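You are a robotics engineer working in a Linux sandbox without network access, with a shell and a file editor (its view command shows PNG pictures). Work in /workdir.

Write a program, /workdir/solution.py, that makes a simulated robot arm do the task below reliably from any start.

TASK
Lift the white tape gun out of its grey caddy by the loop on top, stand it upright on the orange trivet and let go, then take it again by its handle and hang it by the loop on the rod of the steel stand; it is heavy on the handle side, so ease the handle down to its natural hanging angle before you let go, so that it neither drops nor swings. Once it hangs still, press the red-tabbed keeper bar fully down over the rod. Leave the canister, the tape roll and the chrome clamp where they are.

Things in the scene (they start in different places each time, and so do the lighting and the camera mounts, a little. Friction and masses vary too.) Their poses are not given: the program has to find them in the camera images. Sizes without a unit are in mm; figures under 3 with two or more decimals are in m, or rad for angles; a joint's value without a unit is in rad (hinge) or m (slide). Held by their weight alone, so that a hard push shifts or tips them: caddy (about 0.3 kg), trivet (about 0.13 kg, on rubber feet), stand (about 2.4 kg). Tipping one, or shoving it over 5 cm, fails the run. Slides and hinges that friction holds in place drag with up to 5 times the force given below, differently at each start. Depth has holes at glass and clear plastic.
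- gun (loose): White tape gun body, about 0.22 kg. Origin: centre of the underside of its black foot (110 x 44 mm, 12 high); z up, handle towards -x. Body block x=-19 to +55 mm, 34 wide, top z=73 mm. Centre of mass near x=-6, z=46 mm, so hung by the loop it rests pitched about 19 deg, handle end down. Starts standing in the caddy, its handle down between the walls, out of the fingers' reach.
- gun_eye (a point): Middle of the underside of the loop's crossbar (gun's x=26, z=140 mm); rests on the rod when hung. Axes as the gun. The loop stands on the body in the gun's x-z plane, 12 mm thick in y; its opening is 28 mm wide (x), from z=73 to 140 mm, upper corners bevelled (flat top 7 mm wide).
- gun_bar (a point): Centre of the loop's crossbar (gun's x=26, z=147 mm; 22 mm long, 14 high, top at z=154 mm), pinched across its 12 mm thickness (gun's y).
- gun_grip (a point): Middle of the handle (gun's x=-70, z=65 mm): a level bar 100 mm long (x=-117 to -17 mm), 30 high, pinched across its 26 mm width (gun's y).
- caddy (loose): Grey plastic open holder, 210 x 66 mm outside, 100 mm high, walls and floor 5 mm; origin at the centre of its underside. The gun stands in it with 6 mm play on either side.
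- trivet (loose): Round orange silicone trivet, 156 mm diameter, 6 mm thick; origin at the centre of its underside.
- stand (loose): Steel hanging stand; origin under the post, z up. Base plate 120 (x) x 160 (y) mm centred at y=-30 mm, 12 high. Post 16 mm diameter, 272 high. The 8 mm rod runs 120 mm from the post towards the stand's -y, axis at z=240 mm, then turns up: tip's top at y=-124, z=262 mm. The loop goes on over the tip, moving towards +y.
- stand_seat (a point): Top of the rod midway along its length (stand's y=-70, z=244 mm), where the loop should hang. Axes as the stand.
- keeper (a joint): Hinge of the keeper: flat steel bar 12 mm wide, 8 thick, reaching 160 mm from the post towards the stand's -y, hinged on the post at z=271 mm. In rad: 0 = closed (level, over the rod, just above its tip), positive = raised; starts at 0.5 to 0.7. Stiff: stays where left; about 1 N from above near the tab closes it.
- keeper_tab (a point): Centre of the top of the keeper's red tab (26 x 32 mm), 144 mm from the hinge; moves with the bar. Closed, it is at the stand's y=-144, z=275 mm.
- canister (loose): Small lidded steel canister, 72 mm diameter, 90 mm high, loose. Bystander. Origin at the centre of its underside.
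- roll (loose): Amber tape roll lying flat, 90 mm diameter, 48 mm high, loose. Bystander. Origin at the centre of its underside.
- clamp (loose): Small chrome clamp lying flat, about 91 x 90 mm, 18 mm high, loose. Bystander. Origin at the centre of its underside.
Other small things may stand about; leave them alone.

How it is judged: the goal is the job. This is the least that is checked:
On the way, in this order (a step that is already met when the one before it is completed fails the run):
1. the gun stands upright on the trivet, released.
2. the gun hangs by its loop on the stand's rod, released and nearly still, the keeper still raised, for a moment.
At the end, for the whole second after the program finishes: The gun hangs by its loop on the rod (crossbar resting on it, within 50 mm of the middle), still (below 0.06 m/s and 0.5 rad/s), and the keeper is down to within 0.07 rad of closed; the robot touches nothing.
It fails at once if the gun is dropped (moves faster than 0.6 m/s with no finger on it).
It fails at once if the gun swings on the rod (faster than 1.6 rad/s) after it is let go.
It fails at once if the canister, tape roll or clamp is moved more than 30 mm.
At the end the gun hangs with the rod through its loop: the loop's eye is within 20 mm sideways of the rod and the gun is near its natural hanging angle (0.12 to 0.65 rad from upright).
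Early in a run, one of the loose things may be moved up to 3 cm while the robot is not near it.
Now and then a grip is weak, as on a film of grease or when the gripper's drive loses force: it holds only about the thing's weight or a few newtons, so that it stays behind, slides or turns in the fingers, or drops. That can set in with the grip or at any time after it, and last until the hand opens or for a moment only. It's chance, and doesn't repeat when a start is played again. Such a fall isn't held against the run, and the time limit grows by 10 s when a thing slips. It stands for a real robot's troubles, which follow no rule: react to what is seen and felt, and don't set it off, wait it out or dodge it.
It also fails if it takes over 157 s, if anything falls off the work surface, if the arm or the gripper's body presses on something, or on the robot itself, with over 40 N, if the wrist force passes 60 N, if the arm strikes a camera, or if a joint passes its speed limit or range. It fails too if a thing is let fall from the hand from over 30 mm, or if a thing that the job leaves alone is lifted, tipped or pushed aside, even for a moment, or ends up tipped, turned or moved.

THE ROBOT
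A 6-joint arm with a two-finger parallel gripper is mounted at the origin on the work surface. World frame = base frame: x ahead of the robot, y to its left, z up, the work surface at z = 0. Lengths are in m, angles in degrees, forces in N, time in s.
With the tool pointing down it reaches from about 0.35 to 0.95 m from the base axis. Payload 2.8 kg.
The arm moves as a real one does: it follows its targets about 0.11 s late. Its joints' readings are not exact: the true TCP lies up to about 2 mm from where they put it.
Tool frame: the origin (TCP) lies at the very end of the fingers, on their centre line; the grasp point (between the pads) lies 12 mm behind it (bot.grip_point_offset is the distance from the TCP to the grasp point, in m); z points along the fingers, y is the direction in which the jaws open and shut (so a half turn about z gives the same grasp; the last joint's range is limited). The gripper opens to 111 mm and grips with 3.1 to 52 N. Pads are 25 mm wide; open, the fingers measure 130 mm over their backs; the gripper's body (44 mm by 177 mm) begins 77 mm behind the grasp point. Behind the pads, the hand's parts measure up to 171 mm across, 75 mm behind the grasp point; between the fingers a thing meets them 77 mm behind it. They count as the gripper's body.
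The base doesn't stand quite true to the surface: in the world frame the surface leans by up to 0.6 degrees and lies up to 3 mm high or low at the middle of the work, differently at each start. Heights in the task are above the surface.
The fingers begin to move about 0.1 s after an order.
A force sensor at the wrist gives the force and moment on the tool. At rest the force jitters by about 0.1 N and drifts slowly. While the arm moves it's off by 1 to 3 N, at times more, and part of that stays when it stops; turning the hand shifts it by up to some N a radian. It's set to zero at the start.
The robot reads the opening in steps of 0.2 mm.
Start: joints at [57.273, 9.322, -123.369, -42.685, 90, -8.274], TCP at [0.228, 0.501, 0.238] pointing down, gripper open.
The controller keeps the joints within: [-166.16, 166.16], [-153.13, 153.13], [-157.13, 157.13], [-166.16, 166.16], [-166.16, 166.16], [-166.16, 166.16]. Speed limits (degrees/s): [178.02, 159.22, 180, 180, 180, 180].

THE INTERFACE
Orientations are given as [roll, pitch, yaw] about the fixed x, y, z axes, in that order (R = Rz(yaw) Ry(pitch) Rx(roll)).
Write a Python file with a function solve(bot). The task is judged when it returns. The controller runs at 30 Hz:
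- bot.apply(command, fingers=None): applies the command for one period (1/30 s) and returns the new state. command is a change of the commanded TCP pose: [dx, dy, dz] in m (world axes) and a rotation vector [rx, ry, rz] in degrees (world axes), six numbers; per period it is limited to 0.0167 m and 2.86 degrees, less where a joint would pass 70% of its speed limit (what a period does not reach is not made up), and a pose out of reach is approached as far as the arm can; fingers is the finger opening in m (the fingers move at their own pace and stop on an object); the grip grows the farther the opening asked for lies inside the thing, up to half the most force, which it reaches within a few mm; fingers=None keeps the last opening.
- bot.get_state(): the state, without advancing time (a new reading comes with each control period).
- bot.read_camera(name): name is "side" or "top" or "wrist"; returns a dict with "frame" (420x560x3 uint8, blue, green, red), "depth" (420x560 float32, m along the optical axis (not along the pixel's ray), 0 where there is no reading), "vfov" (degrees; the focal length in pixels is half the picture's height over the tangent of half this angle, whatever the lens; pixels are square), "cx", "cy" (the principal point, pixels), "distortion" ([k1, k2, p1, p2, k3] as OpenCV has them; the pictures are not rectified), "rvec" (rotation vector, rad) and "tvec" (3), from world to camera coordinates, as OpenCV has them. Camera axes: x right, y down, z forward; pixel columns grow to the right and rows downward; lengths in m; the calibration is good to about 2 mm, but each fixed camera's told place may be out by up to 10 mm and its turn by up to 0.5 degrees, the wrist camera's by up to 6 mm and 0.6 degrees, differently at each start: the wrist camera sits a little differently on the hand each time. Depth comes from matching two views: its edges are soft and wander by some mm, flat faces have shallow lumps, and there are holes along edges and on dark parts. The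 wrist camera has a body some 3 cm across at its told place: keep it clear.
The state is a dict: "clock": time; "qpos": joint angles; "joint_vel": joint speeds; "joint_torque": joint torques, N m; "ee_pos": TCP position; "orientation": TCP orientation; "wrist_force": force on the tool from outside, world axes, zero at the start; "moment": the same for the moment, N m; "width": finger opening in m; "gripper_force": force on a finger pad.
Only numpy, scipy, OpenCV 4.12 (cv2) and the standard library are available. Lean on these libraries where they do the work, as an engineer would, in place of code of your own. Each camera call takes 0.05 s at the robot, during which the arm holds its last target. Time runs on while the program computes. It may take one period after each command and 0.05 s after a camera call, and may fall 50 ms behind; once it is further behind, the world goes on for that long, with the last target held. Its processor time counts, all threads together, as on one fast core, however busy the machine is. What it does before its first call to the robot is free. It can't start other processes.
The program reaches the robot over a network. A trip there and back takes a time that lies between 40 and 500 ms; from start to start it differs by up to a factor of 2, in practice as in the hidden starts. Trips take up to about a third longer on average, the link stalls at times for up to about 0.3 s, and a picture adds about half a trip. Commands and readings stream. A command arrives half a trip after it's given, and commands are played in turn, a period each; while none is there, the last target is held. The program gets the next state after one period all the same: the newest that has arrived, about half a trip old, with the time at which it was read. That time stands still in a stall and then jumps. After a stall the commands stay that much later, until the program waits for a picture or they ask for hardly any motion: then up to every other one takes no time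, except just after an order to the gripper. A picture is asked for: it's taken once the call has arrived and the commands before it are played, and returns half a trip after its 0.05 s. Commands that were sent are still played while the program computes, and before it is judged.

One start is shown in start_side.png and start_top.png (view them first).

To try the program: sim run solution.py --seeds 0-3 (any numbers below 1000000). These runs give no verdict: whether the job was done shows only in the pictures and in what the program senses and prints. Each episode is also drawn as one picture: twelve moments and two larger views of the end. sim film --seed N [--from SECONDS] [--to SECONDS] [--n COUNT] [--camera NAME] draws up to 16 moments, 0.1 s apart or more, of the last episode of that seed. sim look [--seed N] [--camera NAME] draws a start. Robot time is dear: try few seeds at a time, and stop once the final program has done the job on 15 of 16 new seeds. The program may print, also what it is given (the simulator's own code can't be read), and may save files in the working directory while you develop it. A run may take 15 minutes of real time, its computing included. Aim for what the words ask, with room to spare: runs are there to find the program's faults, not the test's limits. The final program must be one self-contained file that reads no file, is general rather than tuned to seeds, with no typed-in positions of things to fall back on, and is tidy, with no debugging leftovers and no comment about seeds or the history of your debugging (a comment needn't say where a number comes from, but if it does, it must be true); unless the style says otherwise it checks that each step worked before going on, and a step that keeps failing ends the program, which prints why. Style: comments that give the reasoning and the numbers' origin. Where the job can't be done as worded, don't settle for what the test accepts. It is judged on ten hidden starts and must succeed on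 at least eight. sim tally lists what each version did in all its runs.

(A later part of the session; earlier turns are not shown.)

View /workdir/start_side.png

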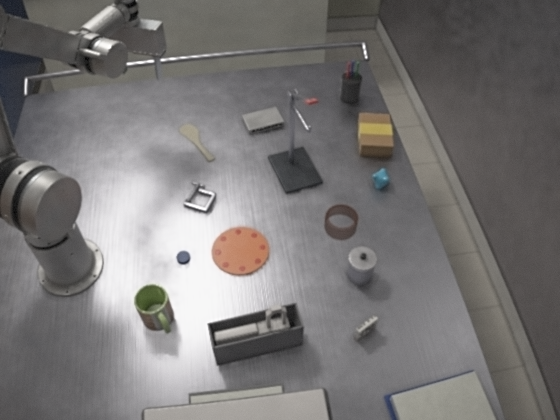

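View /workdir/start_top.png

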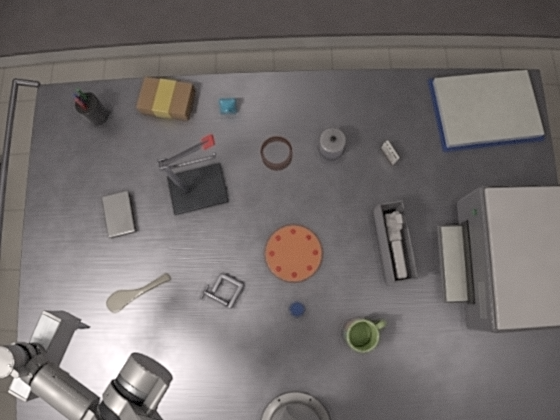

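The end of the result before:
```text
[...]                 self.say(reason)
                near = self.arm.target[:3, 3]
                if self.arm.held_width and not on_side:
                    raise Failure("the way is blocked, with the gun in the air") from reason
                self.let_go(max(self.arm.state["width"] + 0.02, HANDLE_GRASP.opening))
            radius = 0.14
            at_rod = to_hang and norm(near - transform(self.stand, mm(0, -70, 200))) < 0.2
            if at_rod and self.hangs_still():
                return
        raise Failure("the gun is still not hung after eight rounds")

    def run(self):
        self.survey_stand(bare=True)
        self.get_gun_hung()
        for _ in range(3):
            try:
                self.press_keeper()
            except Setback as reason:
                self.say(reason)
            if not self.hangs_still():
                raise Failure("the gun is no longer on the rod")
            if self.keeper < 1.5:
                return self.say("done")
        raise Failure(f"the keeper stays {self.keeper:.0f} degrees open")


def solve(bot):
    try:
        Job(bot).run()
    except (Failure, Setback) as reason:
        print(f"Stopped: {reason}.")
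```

View /workdir/pics/part_2_308.png

```bash
cd /workdir; sed -n 332,640p solution.py
```

```bash
cd /workdir; sed -n 640,900p solution.py; sim --help; sim tally --help
```

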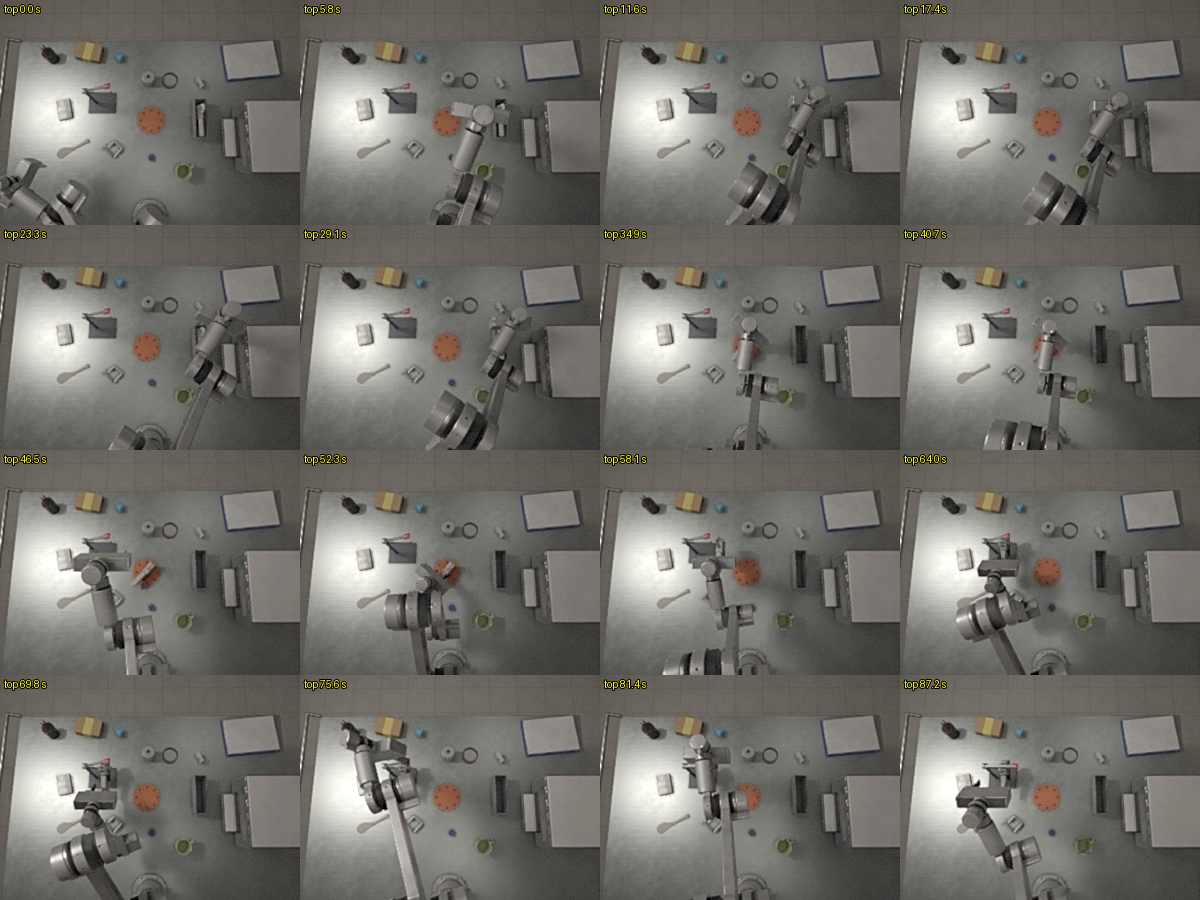

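```text
        world_to_camera = frame(np.ravel(picture["tvec"]))
        world_to_camera[:3, :3] = Rotation.from_rotvec(np.ravel(picture["rvec"])).as_matrix()
        self.told = inv(world_to_camera)
        self.camera = self.told @ correction
        self.xyz = transform(self.camera, self.rays * self.depth[..., None])
        self.valid = self.depth > 0
        self.tool = None             # for the wrist camera: where the hand was

    def points(self):
        """Every other pixel, without those smeared across a depth edge (over 6% in 3 pixels)."""
        filled = np.where(self.valid, self.depth, cv2.medianBlur(self.depth, 3))
        step = cv2.morphologyEx(filled, cv2.MORPH_GRADIENT, np.ones((3, 3), np.uint8))
        return self.xyz[::2, ::2][(self.valid & (step < 0.06 * self.depth))[::2, ::2]]

    def on_level(self, pixels, height):
        """Where the rays through (column, row) pixels meet a level plane."""
        rays = self.rays[pixels[:, 1], pixels[:, 0]] @ self.camera[:3, :3].T
        return self.camera[:3, 3] + rays * ((height - self.camera[2, 3]) / rays[:, 2:])

    def support(self, skin):
        """How many surface points the depth confirms, and their share among those not hidden."""
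        local = transform(inv(self.camera), skin)
        local = local[norm(local[:, :2], axis=1) < local[:, 2]]
        if not len(local):
            return 0, 0.0
        pixels = cv2.projectPoints(local, np.zeros(3), np.zeros(3), *self.lens)[0][:, 0].round().astype(int)
        inside = np.all((pixels >= 0) & (pixels < self.depth.shape[::-1]), axis=1)
        (column, row), expected = pixels[inside].T, local[inside, 2]
        # Outlines wander by some pixels, so a point counts as seen through only if all round it is.
        nearest = cv2.erode(np.where(self.valid, self.depth, 9).astype(np.float32), np.ones((9, 9), np.uint8))
        confirmed = np.sum(np.abs(self.depth[row, column] - expected) < 0.005)
        seen_through = np.sum(self.valid[row, column] & (nearest[row, column] > expected + 0.008))
        return confirmed, confirmed / max(confirmed + seen_through, 1)


def mount_error(view, tool):
    """Shift (tool frame) of the wrist camera from its told place, from the open hand in its picture.

    The body's front face is at x = 22 mm, the pads are symmetric in y, and the body's outline
    is at z = -95 mm (measured after a calibration from many views, which this matches to 1 mm).
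    """
    points, lens = transform(inv(tool), view.xyz), transform(inv(tool), view.camera[:3, 3])
    x, y, z = np.moveaxis(points, -1, 0)
    dx = 0.022 - np.median(x[view.valid & (z < -0.098) & (np.abs(y) < 0.035)])
    pads = view.valid & (np.abs(z + 0.025) < 0.015) & (np.abs(x + dx) < 0.007) & (np.abs(y) < 0.07)
    dy = -(np.median(y[pads & (y < 0)]) + np.median(y[pads & (y > 0)])) / 2
    columns = np.arange(220, 340)                                  # between the fingers
    outline = (view.valid & (view.depth < 0.12))[:, columns].argmax(axis=0)
    sight = points[outline, columns] - lens
    dz = -0.095 - np.median(lens[2] + sight[:, 2] / sight[:, 0] * (0.022 - dx - lens[0]))
    error = np.array([dx, dy, dz])
    if not norm(error) < 0.012:
        raise Failure("the wrist camera does not show the hand where it should be")
    return error


def fit(shape, points, pose, free, pivot, scales=(0.004, 0.002, 0.001)):
    """Refine a pose so that the shape's surface lies on the points near it.

    `free` picks among the shape's own x, y, z and turns about them (0 to 5) at `pivot`. Each
    pass reaches 4 times its scale; the last is at the depth noise and ignores neighbouring things.
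    """
    def moved(values):
        change = np.zeros(6)
        change[free] = values
        return pose @ frame(change[:3] / 1000) @ turned_about(pivot, change[3:])

    for scale in scales:
        near = points[np.abs(shape.distance(points, pose)) < 4 * scale]
        if len(near) < 20:
            break
        near = near[::len(near) // 500 + 1]
        # The faint pull towards the start holds still whatever the points leave open.
        result = least_squares(lambda v: np.append(shape.distance(near, moved(v)) / scale, 0.03 * v),
                               np.zeros(len(free)), loss="cauchy", max_nfev=20, ftol=1e-4)
        pose = moved(result.x)
    return pose


def around(points, centre, radius):
    return points[norm(points[:, :len(centre)] - centre, axis=1) < radius]


CELL = 0.005


def height_map(points, centre, half_cells):
    """Highest point in each cell of a square round `centre`; NaN where nothing was seen."""
    cells = np.round((points[:, :2] - centre[:2]) / CELL).astype(int) + half_cells
    inside = np.all((cells >= 0) & (cells <= 2 * half_cells), axis=1)
    heights = np.full((2 * half_cells + 1,) * 2, np.nan, np.float32)
    np.fmax.at(heights, tuple(cells[inside].T), points[inside, 2])
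    return heights


def template(points, count):
    """What a thing looks like from above: samples of its top, and of the free rim round it.

    The highest few are counted twice more, as they (the loop) tell its front from its back.
    """
    heights = height_map(points, np.zeros(2), 30)
    covered = np.isfinite(heights).astype(np.uint8)
    rim = cv2.dilate(covered, np.ones((7, 7), np.uint8)) - cv2.dilate(covered, np.ones((5, 5), np.uint8))
    top = np.column_stack([(np.argwhere(covered) - 30) * CELL, heights[covered > 0]])
    rim = (np.argwhere(rim) - 30) * CELL
    pick = np.random.default_rng(0).permutation
    peak = top[np.argsort(top[:, 2])[-count // 10:]]
    return np.vstack([pick(top)[:count], peak, peak]), pick(rim)[:count // 2]


def match(points, centre, radius, pattern, tolerance, yaw_step):
    """Best place of a template within `radius` of `centre`: its score (0 to 1) and level pose."""
    top, rim = pattern
    reach, border = round(radius / CELL), 32
    heights = height_map(points, centre, reach + border)
    heights = np.where(np.isnan(heights), cv2.dilate(np.nan_to_num(heights), np.ones((3, 3), np.uint8)), heights)
    windows = np.lib.stride_tricks.sliding_window_view(heights, (2 * reach + 1,) * 2)
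    best = 0.0, np.eye(4)
    for yaw in range(0, 360, yaw_step):
        spin = frame(yaw=yaw)[:2, :2]
        on_top, on_rim = (windows[tuple((np.round(p[:, :2] @ spin.T / CELL).astype(int) + border).T)]
                          for p in (top, rim))
        score = (0.75 * (np.abs(on_top - top[:, 2, None, None].astype(np.float32)) < tolerance).mean(axis=0)
                 + 0.25 * (on_rim < np.median(top[:, 2]) / 2).mean(axis=0))
        if score.max() > best[0]:
            cell = np.array(np.unravel_index(score.argmax(), score.shape)) - reach
            best = score.max(), frame(np.append(centre[:2] + cell * CELL, 0), yaw=yaw)
    return best


def resting(least_score, **angles):
    """A way to lie: the gun turned so, 4 mm up (between table and trivet), and its template."""
    pose = frame(**angles) @ frame(-GUN_MIDDLE)
    pose = raised(pose, 0.004 - transform(pose, GUN_SKIN)[:, 2].min())
    return pose, template(transform(pose, GUN_SKIN), 80), least_score


# In the open the gun scores about 0.8, between the caddy's walls 0.55. On its side it is flat
# enough to score 0.55 on a plain box, so more is asked there.
RESTING = [resting(0.4),
           resting(0.65, roll=93), resting(0.65, roll=-93),        # on the foot's edge and a disc
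           resting(0.55, pitch=90),                                # on its nose
           resting(0.4, pitch=-25), resting(0.4, pitch=-50)]       # its foot caught on the caddy's rim


def level(top):
    """Measure the top camera's heights from the table it sees; its errors shift them by up to 15 mm."""
    points = top.xyz[top.valid]
    table = points[(np.abs(points[:, 2]) < 0.03) & (norm(points[:, :2], axis=1) < 0.8)][::20]
    plane = np.linalg.lstsq(np.column_stack([table[:, :2], np.ones(len(table))]), table[:, 2], rcond=None)[0]
    top.xyz[..., 2] -= top.xyz[..., :2] @ plane[:2] + plane[2]


def rough_caddy(points):
    """Centre of the caddy. The top camera blurs it into a block 85 mm high with a 140 mm peak."""
    block = np.mgrid[-105:105:4, -35:35:4, 85:86].reshape(3, -1).T
    peak = np.mgrid[50:65:4, -4:5:4, 140:141].reshape(3, -1).T
    pattern = template(np.vstack([block, peak]) / 1000, 50)
    score, pose = match(points, np.array([0.6, 0.0]), 0.45, pattern, 0.022, 10)    # all that is in reach ahead
    if score < 0.5:
        raise Failure("the caddy is not to be seen")
    return pose[:3, 3]


def rough_stand(points, hand):
    """Middle of the stand's top: the densest patch at its height, away from the arm (base to `hand`)."""
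    high = points[(points[:, 2] > 0.235) & (points[:, 2] < 0.39) & (norm(points[:, :2], axis=1) < 0.95)]
    high = high[(cKDTree(np.linspace((0, 0), hand[:2], 20)).query(high[:, :2])[0] > 0.18) & (high[:, 0] > 0)]
    neighbours = cKDTree(high[:, :2]).query_ball_point(high[:, :2], 0.08, return_length=True)
    if neighbours.max(initial=0) < 15:
        raise Failure("the stand is not to be seen")
    top = around(high, high[neighbours.argmax(), :2], 0.16)
    return np.append(np.percentile(top[:, :2], (5, 95), axis=0).mean(axis=0), 0.28)


def find_trivet(view, near=None):
    """Centre of the trivet's top, from a circle fitted to what is seen of its orange rim, or None."""
    height = view.xyz[..., 2]
    hue, saturation, _ = cv2.split(view.hsv)                       # hue 0 to 180: the trivet reads 10, its dots 6
    orange = ((hue <= 16) | (hue >= 176)) & (saturation > 70) & view.valid & (np.abs(height) < 0.025)
    centre, radius = (np.zeros(2), 0.95) if near is None else (near[:2], TRIVET_RADIUS + 0.06)
    orange &= norm(view.xyz[..., :2] - centre, axis=2) < radius
    orange = cv2.morphologyEx(orange.astype(np.uint8), cv2.MORPH_CLOSE, np.ones((5, 5), np.uint8))
    outlines = cv2.findContours(orange, cv2.RETR_EXTERNAL, cv2.CHAIN_APPROX_NONE)[0]
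    if not outlines:
        return None
    if near is None:
        outlines = [max(outlines, key=cv2.contourArea)]
        orange = cv2.drawContours(np.zeros_like(orange), outlines, 0, 1, cv2.FILLED)
    surface = np.median(height[(orange > 0) & view.valid])
    # An edge beside something high, or beside the picture's border, is not the trivet's own.
    hiding = np.pad((view.valid & (height > 0.03))[1:-1, 1:-1], 1, constant_values=True)
    hiding = cv2.dilate(hiding.astype(np.uint8), np.ones((11, 11), np.uint8))
    pixels = np.vstack(outlines)[:, 0]
    rim = view.on_level(pixels[hiding[pixels[:, 1], pixels[:, 0]] == 0], surface)[:, :2]
    if len(rim) < 50:
        return None
    result = least_squares(lambda c: norm(rim - c, axis=1) - TRIVET_RADIUS,
                           rim.mean(axis=0) if near is None else near[:2], loss="cauchy", f_scale=0.003)
    return np.append(result.x, surface) if np.mean(np.abs(result.fun) < 0.004) > 0.5 else None


def without_walls(points, gun):
    """Below the caddy's rim, keep only what is over the gun's top: a wall could pass for one of its faces."""
    x, y, z = transform(inv(gun), points).T
    return points[(z > 0.102) | ((z > 0.06) & (np.abs(y) < 0.019) & (x > -0.111) & (x < 0.048))]


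def best_gun(view, points, guesses, free=(0, 1, 2, 3, 4, 5), least=150, walls=False):
    """Fit the gun from each guess and return the pose that the picture bears out best, or None.

    At `least` that many skin points must be confirmed; a clear view confirms 400 to 1500.
    """
    best_score, best = 0, None
    for guess in guesses:
        near = around(points, transform(guess, GUN_MIDDLE), 0.15)
        pose = fit(GUN, without_walls(near, guess) if walls else near, guess, list(free), GUN_MIDDLE)
        skin = transform(pose, GUN_SKIN)
        count, share = view.support(skin)
        if count < least or share < 0.88 or skin[:, 2].min() < -0.01:      # the last: sunk in the table
            continue
        shift = norm(transform(pose, GUN_MIDDLE) - transform(guess, GUN_MIDDLE))
        if guess is guesses[0] and share > 0.97 and count > 300 and shift < 0.005:
            return pose                           # just where it was expected: no need to try the rest
        if count * share ** 4 > best_score:       # points seen through tell more than points confirmed
            best_score, best = count * share ** 4, pose
    return best


def loose_gun(view, points, guess):
    """The pose of the gun at rest near `guess`, or None. Unless it clearly leans, it is taken as level."""
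    if lean(guess) > 5:
        return best_gun(view, points, [guess], least=350)
    upright = best_gun(view, points, [guess], free=(0, 1, 2, 5), least=350, walls=True)
    leaning = best_gun(view, points, [guess if upright is None else upright], least=350, walls=True)
    return leaning if upright is None or (leaning is not None and lean(leaning) > 5) else upright


def search_gun(view, points, near, radius):
    """The gun's pose, from no more than a place to search in, or None."""
    points = points[points[:, 2] < 0.19]                           # not the rod and keeper above it
    for rest, pattern, least_score in RESTING:
        score, place = match(points, near, radius, pattern, 0.01, 5)
        gun = loose_gun(view, points, place @ rest) if score > least_score else None
        if gun is not None:
            return gun
    return None


def guess_stand(points, near):
    """A first pose of the bare stand: the post is alone at 200 mm, the raised keeper above 300 mm."""
    points = around(points, near[:2], 0.18)
    post, keeper = points[np.abs(points[:, 2] - 0.2) < 0.025], points[np.abs(points[:, 2] - 0.345) < 0.045]
    if min(len(post), len(keeper)) < 8:
        return None
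    post = np.median(post, axis=0) * (1, 1, 0)
    return frame(post, yaw=heading(np.median(keeper, axis=0) - post) + 90)


def fit_stand(view, points, stand):
    """Refine the stand's pose on the rod and the post just under it. None if it is not there.

    The bars are too thin for the depth to show their roundness, and a surface could be fitted
    on either side of their points. So these are pushed away from the camera by 0.9 of the
    radius, onto the axes, and the axes are fitted.
    """
    seat = mm(0, -70, 240)
    points = around(points, transform(stand, seat), 0.13)
    points = points[norm(points - transform(stand, HINGE[:3, 3]), axis=1) > 0.025]      # the hinge's bracket
    points = points[points[:, 2] < stand[2, 3] + 0.262]                                 # the keeper
    on_post = norm(points[:, :2] - stand[:2, 3], axis=1, keepdims=True) < 0.018
    away = (points - view.camera[:3, 3]) * np.where(on_post, (1, 1, 0), 1)
    points = points + 0.9 * np.where(on_post, 0.008, 0.004) * away / norm(away, axis=1, keepdims=True)
    stand = fit(STAND_AXES, points, stand, [0, 1, 2, 5], seat, scales=(0.005, 0.003))
    count, share = view.support(transform(stand, STAND_SKIN))
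    return stand if count > 40 and share > 0.7 else None


def keeper_angle(points, stand):
    """From the top of the bar's outer third, 4 mm above its axis. None if that is not seen."""
    x, y, z = transform(inv(stand @ HINGE), points).T
    radius = np.hypot(y, z)
    outer = (np.abs(x) < 0.01) & (y < 0) & (z > -0.005) & (radius > 0.11) & (radius < 0.155)
    if outer.sum() < 20:
        return None
    return np.degrees(np.median(np.arctan2(z, -y)[outer] - TAB[2] / radius[outer]))


# ---------------------------------------------------------------- the job

PINCH = mm(0, 0, -11.5)      # the grasp point, in the tool frame


class Grasp:
    """A way to hold the gun: where the pinch is in the gun's frame, the width there, the opening."""

    def __init__(self, pinch, width, opening):
        self.tool = pinch @ frame(-PINCH)
        self.width, self.opening = width, opening

    def slipped(self, held):
        """Whether the gun, at `held` in the tool frame, has moved. Good grips read within 1.2 degrees,
        1.2 mm in height and 2.2 mm along the gun."""
        slide = transform(inv(held), PINCH) - transform(self.tool, PINCH)
        return lean(self.tool @ held) > 5 or abs(slide[2]) > 0.0035 or norm(slide) > 0.008


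def handle_grasp(x, tilt):
    """At the gun's `x` (mm), 3 mm under the handle's middle so that the pads cover its height."""
```

```text
    """At the gun's `x` (mm), 3 mm under the handle's middle so that the pads cover its height."""
    return Grasp(pointing_down(mm(x, 0, 62), tilt=tilt), 0.026, 0.06)


# 4 mm deeper than the crossbar's centre, so that the bevels add to the pads' hold against turning.
# The tilted ones are for a gun that leans.
LOOP_GRASPS = [Grasp(frame(mm(26, 0, 143), pitch=tilt) @ pointing_down((0, 0, 0), yaw), 0.012, 0.05)
               for tilt in (0, 25, 50) for yaw in (0, 180)]
# On the handle's front half: 39 mm from the centre of mass instead of its middle's 64 mm, for that
# much less torque on the pads. The camera faces the loop, to see gun and rod together, and leaning
# back keeps it about 25 mm off the tab.
HANDLE_X, HANDLE_TILT = -45, 20
HANDLE_GRASP = handle_grasp(HANDLE_X, HANDLE_TILT)

# Hung, the 8 mm rod lies in the corner between the loop's flat top and its front bevel. The
# centre of mass is then below the rod at atan(33.5 / 90), a little over the 19 degrees given.
ROD_IN_LOOP = mm(27.5, 0, 136)
HANG_ANGLE = 20.4
# For threading, the tip (236 to 262 mm) is centred on the opening's straight part (73 to 130 mm).
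THREAD_IN_LOOP = mm(26, 0, 93)


def nose_down(gun):
    """The gun's pitch: positive with the handle up."""
    return -np.degrees(np.arctan2(gun[2, 0], gun[2, 2]))


def clearance(shape, poses, points):
    """Room round a shape over several poses. The nearest 3 points may be stray depth readings."""
    room = np.min([shape.distance(points, pose) for pose in poses], axis=0)
    return np.sort(np.append(room, [1.0] * 4))[3]


def grasp_room(gun, grasp, obstacles, margin=3):
    """Room for the hand on its way down to a grasp; negative if the arm cannot get there."""
    poses = [raised(gun @ grasp.tool, height) for height in (0, 0.05, 0.1, 0.15, 0.2, 0.25)]
    return clearance(hand_shape(grasp.opening), poses, obstacles) if reachable(poses[:4], margin) else -1.0


class Job:
    def __init__(self, bot):
        self.bot, self.arm = bot, Arm(bot)
        top, wrist = (View(name, bot.read_camera(name)) for name in ("top", "wrist"))
        self.mount = inv(self.arm.target) @ wrist.told             # as told, in the tool frame
        self.correction = frame(self.mount[:3, :3].T @ mount_error(wrist, self.arm.target))
        level(top)
        points = top.xyz[top.valid]
        self.trivet = find_trivet(top)
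        if self.trivet is None:
            raise Failure("the trivet is not to be seen")
        self.caddy = rough_caddy(points)
        self.stand_top = rough_stand(points, self.arm.target[:3, 3])
        self.stand = self.keeper = None
        # Things to keep clear of. The arm itself starts outside this circle round the trivet.
        clutter = around(points, self.trivet[:2], 0.33)
        self.clutter = clutter[(clutter[:, 2] > 0.03) & (clutter[:, 2] < 0.2)]
        self.nearby = None                                         # from the last search for the gun

    def say(self, text):
        print(f"{self.arm.state['clock']:6.1f} s  {text}")

    # ---- moving the empty hand

    def viewpoint(self, target, distance, yaw, tilt=0.0):
        """Tool pose that puts `target` just above the picture's middle, clear of the fingers."""
        pose = pointing_down((0, 0, 0), yaw, tilt)
        return frame(target - transform(pose @ self.mount, np.array([0, -0.1, 1]) * distance)) @ pose

    def keeper_pose(self, angle):
        return self.stand @ HINGE @ frame(roll=-angle)

    def stand_outline(self):
        """Points along the post, the rod and the keeper."""
        bars = [np.linspace(mm(*start), mm(*end), 20) for start, end, _ in STAND_BARS]
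        keeper = transform(self.keeper_pose(self.keeper), np.linspace(mm(0, 0, 0), mm(0, -170, 0), 40))
        return np.vstack([transform(self.stand, np.vstack(bars)), keeper])

    def safe_height(self, start, end):
        """For the TCP: over the keeper (380 mm) within the hand's half width of it, else over the gun."""
        way = np.linspace(start[:2, 3], end[:2, 3], 20)
        spots = [self.stand_top] if self.stand is None else self.stand_outline()
        gap = min(norm(way - spot[:2], axis=1).min() for spot in spots)
        return 0.42 if gap < 0.12 else 0.2

    def travel(self, goal):
        height = self.safe_height(self.arm.target, goal)
        ends = [raised(pose, max(height - pose[2, 3], 0)) for pose in (self.arm.target, goal)]
        if not reachable(between(*ends, 20), 2):                   # too near the base: swing wide
            middle = between(*ends, 2)[0]
            middle[:2, 3] *= 0.5 / norm(middle[:2, 3])
            ends.insert(1, middle)
        self.arm.move(*ends, goal)

    # ---- looking

    def look(self):
        """A wrist picture, and its points above the table that are not the hand's own."""
        self.arm.wait(0.2)                                         # the arm is 0.11 s behind
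        view = View("wrist", self.bot.read_camera("wrist"), self.correction)
        view.tool = view.told @ inv(self.mount)
        self.arm.wait(1 / RATE)
        points = view.points()
        points = points[points[:, 2] > 0.012]
        x, y, z = np.abs(transform(inv(view.tool), points) + mm(0, 0, 92)).T   # from the fingers' root
        fingers = (x < 0.017) & (z < 0.1) & (np.abs(y - self.arm.state["width"] / 2 - 0.005) < 0.009)
        body = (x < 0.028) & (z < 0.032)
        return view, points[~fingers & ~body]

    def update_trivet(self, view):
        trivet = find_trivet(view, self.trivet)
        if trivet is not None:
            self.trivet = trivet

    def survey_gun(self, near, radius):
        """Find the gun, however it lies: first within `radius` of `near`, then farther in and out."""
        self.arm.opening = 0.11
        for shift, distance, radius in ((0, 0.4, radius), (-0.13, 0.45, 0.2), (0.1, 0.45, 0.2)):
            target = np.append(near[:2] * (1 + shift / norm(near[:2])), 0.05)
            pose = self.viewpoint(target, distance, heading(near))
            pose[:2, 3] *= max(0.42 / norm(pose[:2, 3]), 1)        # keep within the elbow's range
            self.travel(raised(pose, max(self.safe_height(pose, pose) - pose[2, 3], 0)))
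            view, points = self.look()
            gun = search_gun(view, points, target, radius)
            if gun is not None:
                others = points[(GUN.distance(points, gun) > 0.012) & (points[:, 2] > 0.02)]
                self.nearby = np.vstack([others[::3], self.stand_outline()])
                self.update_trivet(view)
                return gun
        raise Failure("the gun is not to be found")

    def check_hand(self, grasp, walls=False, low=False):
        """A picture, its points, and the gun's pose in the tool frame.

        Between flat pads it can only slide down or turn about their axis, and a fit finds it from
        about 8 mm and 6 degrees away. `walls`: it may be in the caddy. `low`: it is at most 20 mm up.
        """
        pinch = transform(grasp.tool, PINCH)
        slips = [(turn, slide) for slide in (0, 0.01, 0.02) for turn in (0, 10, -10, -18)]
        slips += [(turn, slide) for slide in (0.002, 0.014) for turn in range(22, 110, 12)]
        for _ in range(2):
            view, points = self.look()
            unmoved = view.tool @ inv(grasp.tool)
            guesses = [raised(unmoved @ turned_about(pinch, (0, turn, 0)), -slide) for turn, slide in slips]
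            gun = best_gun(view, points, guesses, free=(0, 1, 2, 4), walls=walls)
            if gun is not None:
                return view, points, inv(view.tool) @ gun
        if low or self.arm.state["gripper_force"] < 1:             # slackened fingers do not snap shut
            raise Dropped("the gun is no longer properly in the fingers")
        raise Failure("the fingers hold something, but the gun is not to be made out in them")

    def survey_stand(self, bare):
        """Measure stand and keeper from the robot's side, where the keeper does not hide the rod.

        While it is `bare` of the gun it is found from scratch, as it may have been moved.
        """
        self.arm.opening = 0.11
        for tilt in (35, 42, 28):
            if self.stand is None:
                self.travel(self.viewpoint(self.stand_top, 0.36, heading(self.stand_top), tilt))
            else:
                self.travel(self.viewpoint(self.stand_top, 0.3, self.hang_yaw(), tilt))
            view, points = self.look()
            stand = guess_stand(points, self.stand_top) if bare else self.stand
            stand = None if stand is None else fit_stand(view, points, stand)
            keeper = None if stand is None else keeper_angle(points, stand)
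            if keeper is not None:
                self.stand, self.keeper, self.stand_top = stand, keeper, transform(stand, mm(0, -70, 270))
                return view, points
        raise Failure("the stand is not to be made out")

    # ---- taking and setting down

    def take(self, gun, grasp):
        """Look again from close by, then go in and grip. Returns where the gun was."""
        self.travel(raised(gun @ grasp.tool, 0.06 if grasp in LOOP_GRASPS else 0.11))
        gun = loose_gun(*self.look(), gun)
        if gun is None:
            raise Setback("the gun is not where it was")
        self.arm.opening = grasp.opening
        self.arm.move(raised(gun @ grasp.tool, 0.035), speed=0.15)
        self.arm.move(gun @ grasp.tool, speed=0.06, limit=10)
        self.arm.grip(grasp.width)
        return gun

    def let_go(self, opening, seconds=0.4):
        self.arm.release(opening, seconds)
        self.arm.move(self.arm.target @ frame((0, 0, -0.06)), speed=0.12)

    def swivel(self, edge, rotvec, pressed=False):
        """Tip the gun about an edge that is down, letting it turn between the slackened pads.

        The arc ends 3 mm high, as the gun does not turn exactly about the pinch. If `pressed`,
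        it runs 2 to 6 mm low instead: the pads slide, and their drag keeps the edge from skidding.
        """
        self.arm.slacken(6)
        tool = self.arm.target
        pinch = transform(tool, PINCH)
        rises = np.linspace(-0.002, -0.006, 12) if pressed else np.linspace(0, 0.003, 12)
        self.arm.move(*(frame(transform(turned_about(edge, rotvec * share), pinch) - pinch) @ raised(tool, rise)
                        for share, rise in zip(np.linspace(0, 1, 12), rises)), speed=0.07, limit=25 if pressed else 15)

    def lower(self, spot, held):
        """Bring the foot down on `spot`. A gun that has turned lands on an edge and is tipped back."""
        pitch = nose_down(self.arm.target @ held)
        if abs(pitch) < 6:
            self.arm.move(raised(spot, 0.003) @ inv(held), speed=0.05, limit=10)
        else:
            self.say(f"the gun is turned {pitch:.0f} degrees; tipping it back on its edge")
            edge = mm(55 * np.sign(pitch), 0, 0)
            tool = spot @ turned_about(edge, (0, pitch, 0)) @ inv(held)
            self.arm.move(raised(tool, np.clip(self.arm.target[2, 3] - tool[2, 3], 0.001, 0.03)), speed=0.15)
            self.arm.move(raised(tool, 0.001), speed=0.04, limit=10)
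            if pitch > 36:
                # The pinch is over the edge. If the gun did not turn, the rest of the arc would
                # drive its handle into the palm: go to 30 degrees only, and let the caller look.
                self.swivel(transform(spot, edge), (30 - pitch) * spot[:3, 1], pressed=True)
                self.arm.move(raised(self.arm.target, 0.002))      # take the pressure off again
                return
            self.swivel(transform(spot, edge), -pitch * spot[:3, 1])
        self.arm.touch_down(0.008, 1.5)

    def set_on_nose(self, spot, grasp, held):
        """Rest the gun on its front face (73 mm long, centred on `spot`), to be taken afresh from there."""
        self.say("the gun hangs too steeply to be tipped back; resting it on its nose")
        tool = spot @ frame(mm(-36, 0, 55), pitch=90) @ inv(held)
        self.arm.move(raised(tool, 0.04), speed=0.12)
        self.arm.move(raised(tool, 0.005), speed=0.04, limit=15)
        self.arm.touch_down(0.012, 1.5)
        self.let_go(grasp.opening)

    def set_down(self, spot, grasp, held):
        """Stand the gun on `spot`, and let go only once it is seen to be upright and down."""
        for _ in range(6):
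            gun = self.arm.target @ held
            if lean(gun) < 6 and gun[2, 3] < spot[2, 3] + 0.005:
                return self.let_go(grasp.opening)
            if nose_down(gun) > 66:                                # tipping back worked from 59, not from 74
                return self.set_on_nose(spot, grasp, held)
            try:
                self.lower(spot, held)
            except Setback as reason:
                self.say(reason)
            _, _, held = self.check_hand(grasp)
        raise Failure("the gun cannot be set down upright")

    def raise_from_side(self, gun):
        """Pinch across the loop's legs, so that the pads' axis is that of the turn, and tip the gun up."""
        pinch = transform(gun, mm(26, 0, 112)) + mm(0, 0, 5)       # 5 mm high: fingertips off the table
        grasp = self.pick_grasp(gun, [Grasp(inv(gun) @ pointing_down(pinch, heading(gun[:, 0]) + side), 0.045, 0.07)
                                      for side in (90, -90)])
        gun = self.take(gun, grasp)
        axis = np.cross(gun[:3, 2], (0, 0, 1))
        self.swivel(transform(gun, mm(26, -22 * np.sign(gun[2, 1]), 0)), axis / norm(axis) * lean(gun))
        self.arm.touch_down(0.008, 1.5)
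        self.let_go(grasp.opening)

    def pick_grasp(self, gun, grasps):
        """Of the grasps that leave the hand 3 mm of room, the one with it most upright and least twisted."""
        grasps = [grasp for grasp in grasps if grasp_room(gun, grasp, self.nearby) > 0.003]
        if not grasps:
            raise Failure("the gun lies where the hand cannot get at it")
usage: sim [-h] {run,look,film,tally} ...

positional arguments:
  {run,look,film,tally}

options:
  -h, --help            show this help message and exit
usage: sim tally [-h] [program]

positional arguments:
  program

options:
  -h, --help  show this help message and exit
```

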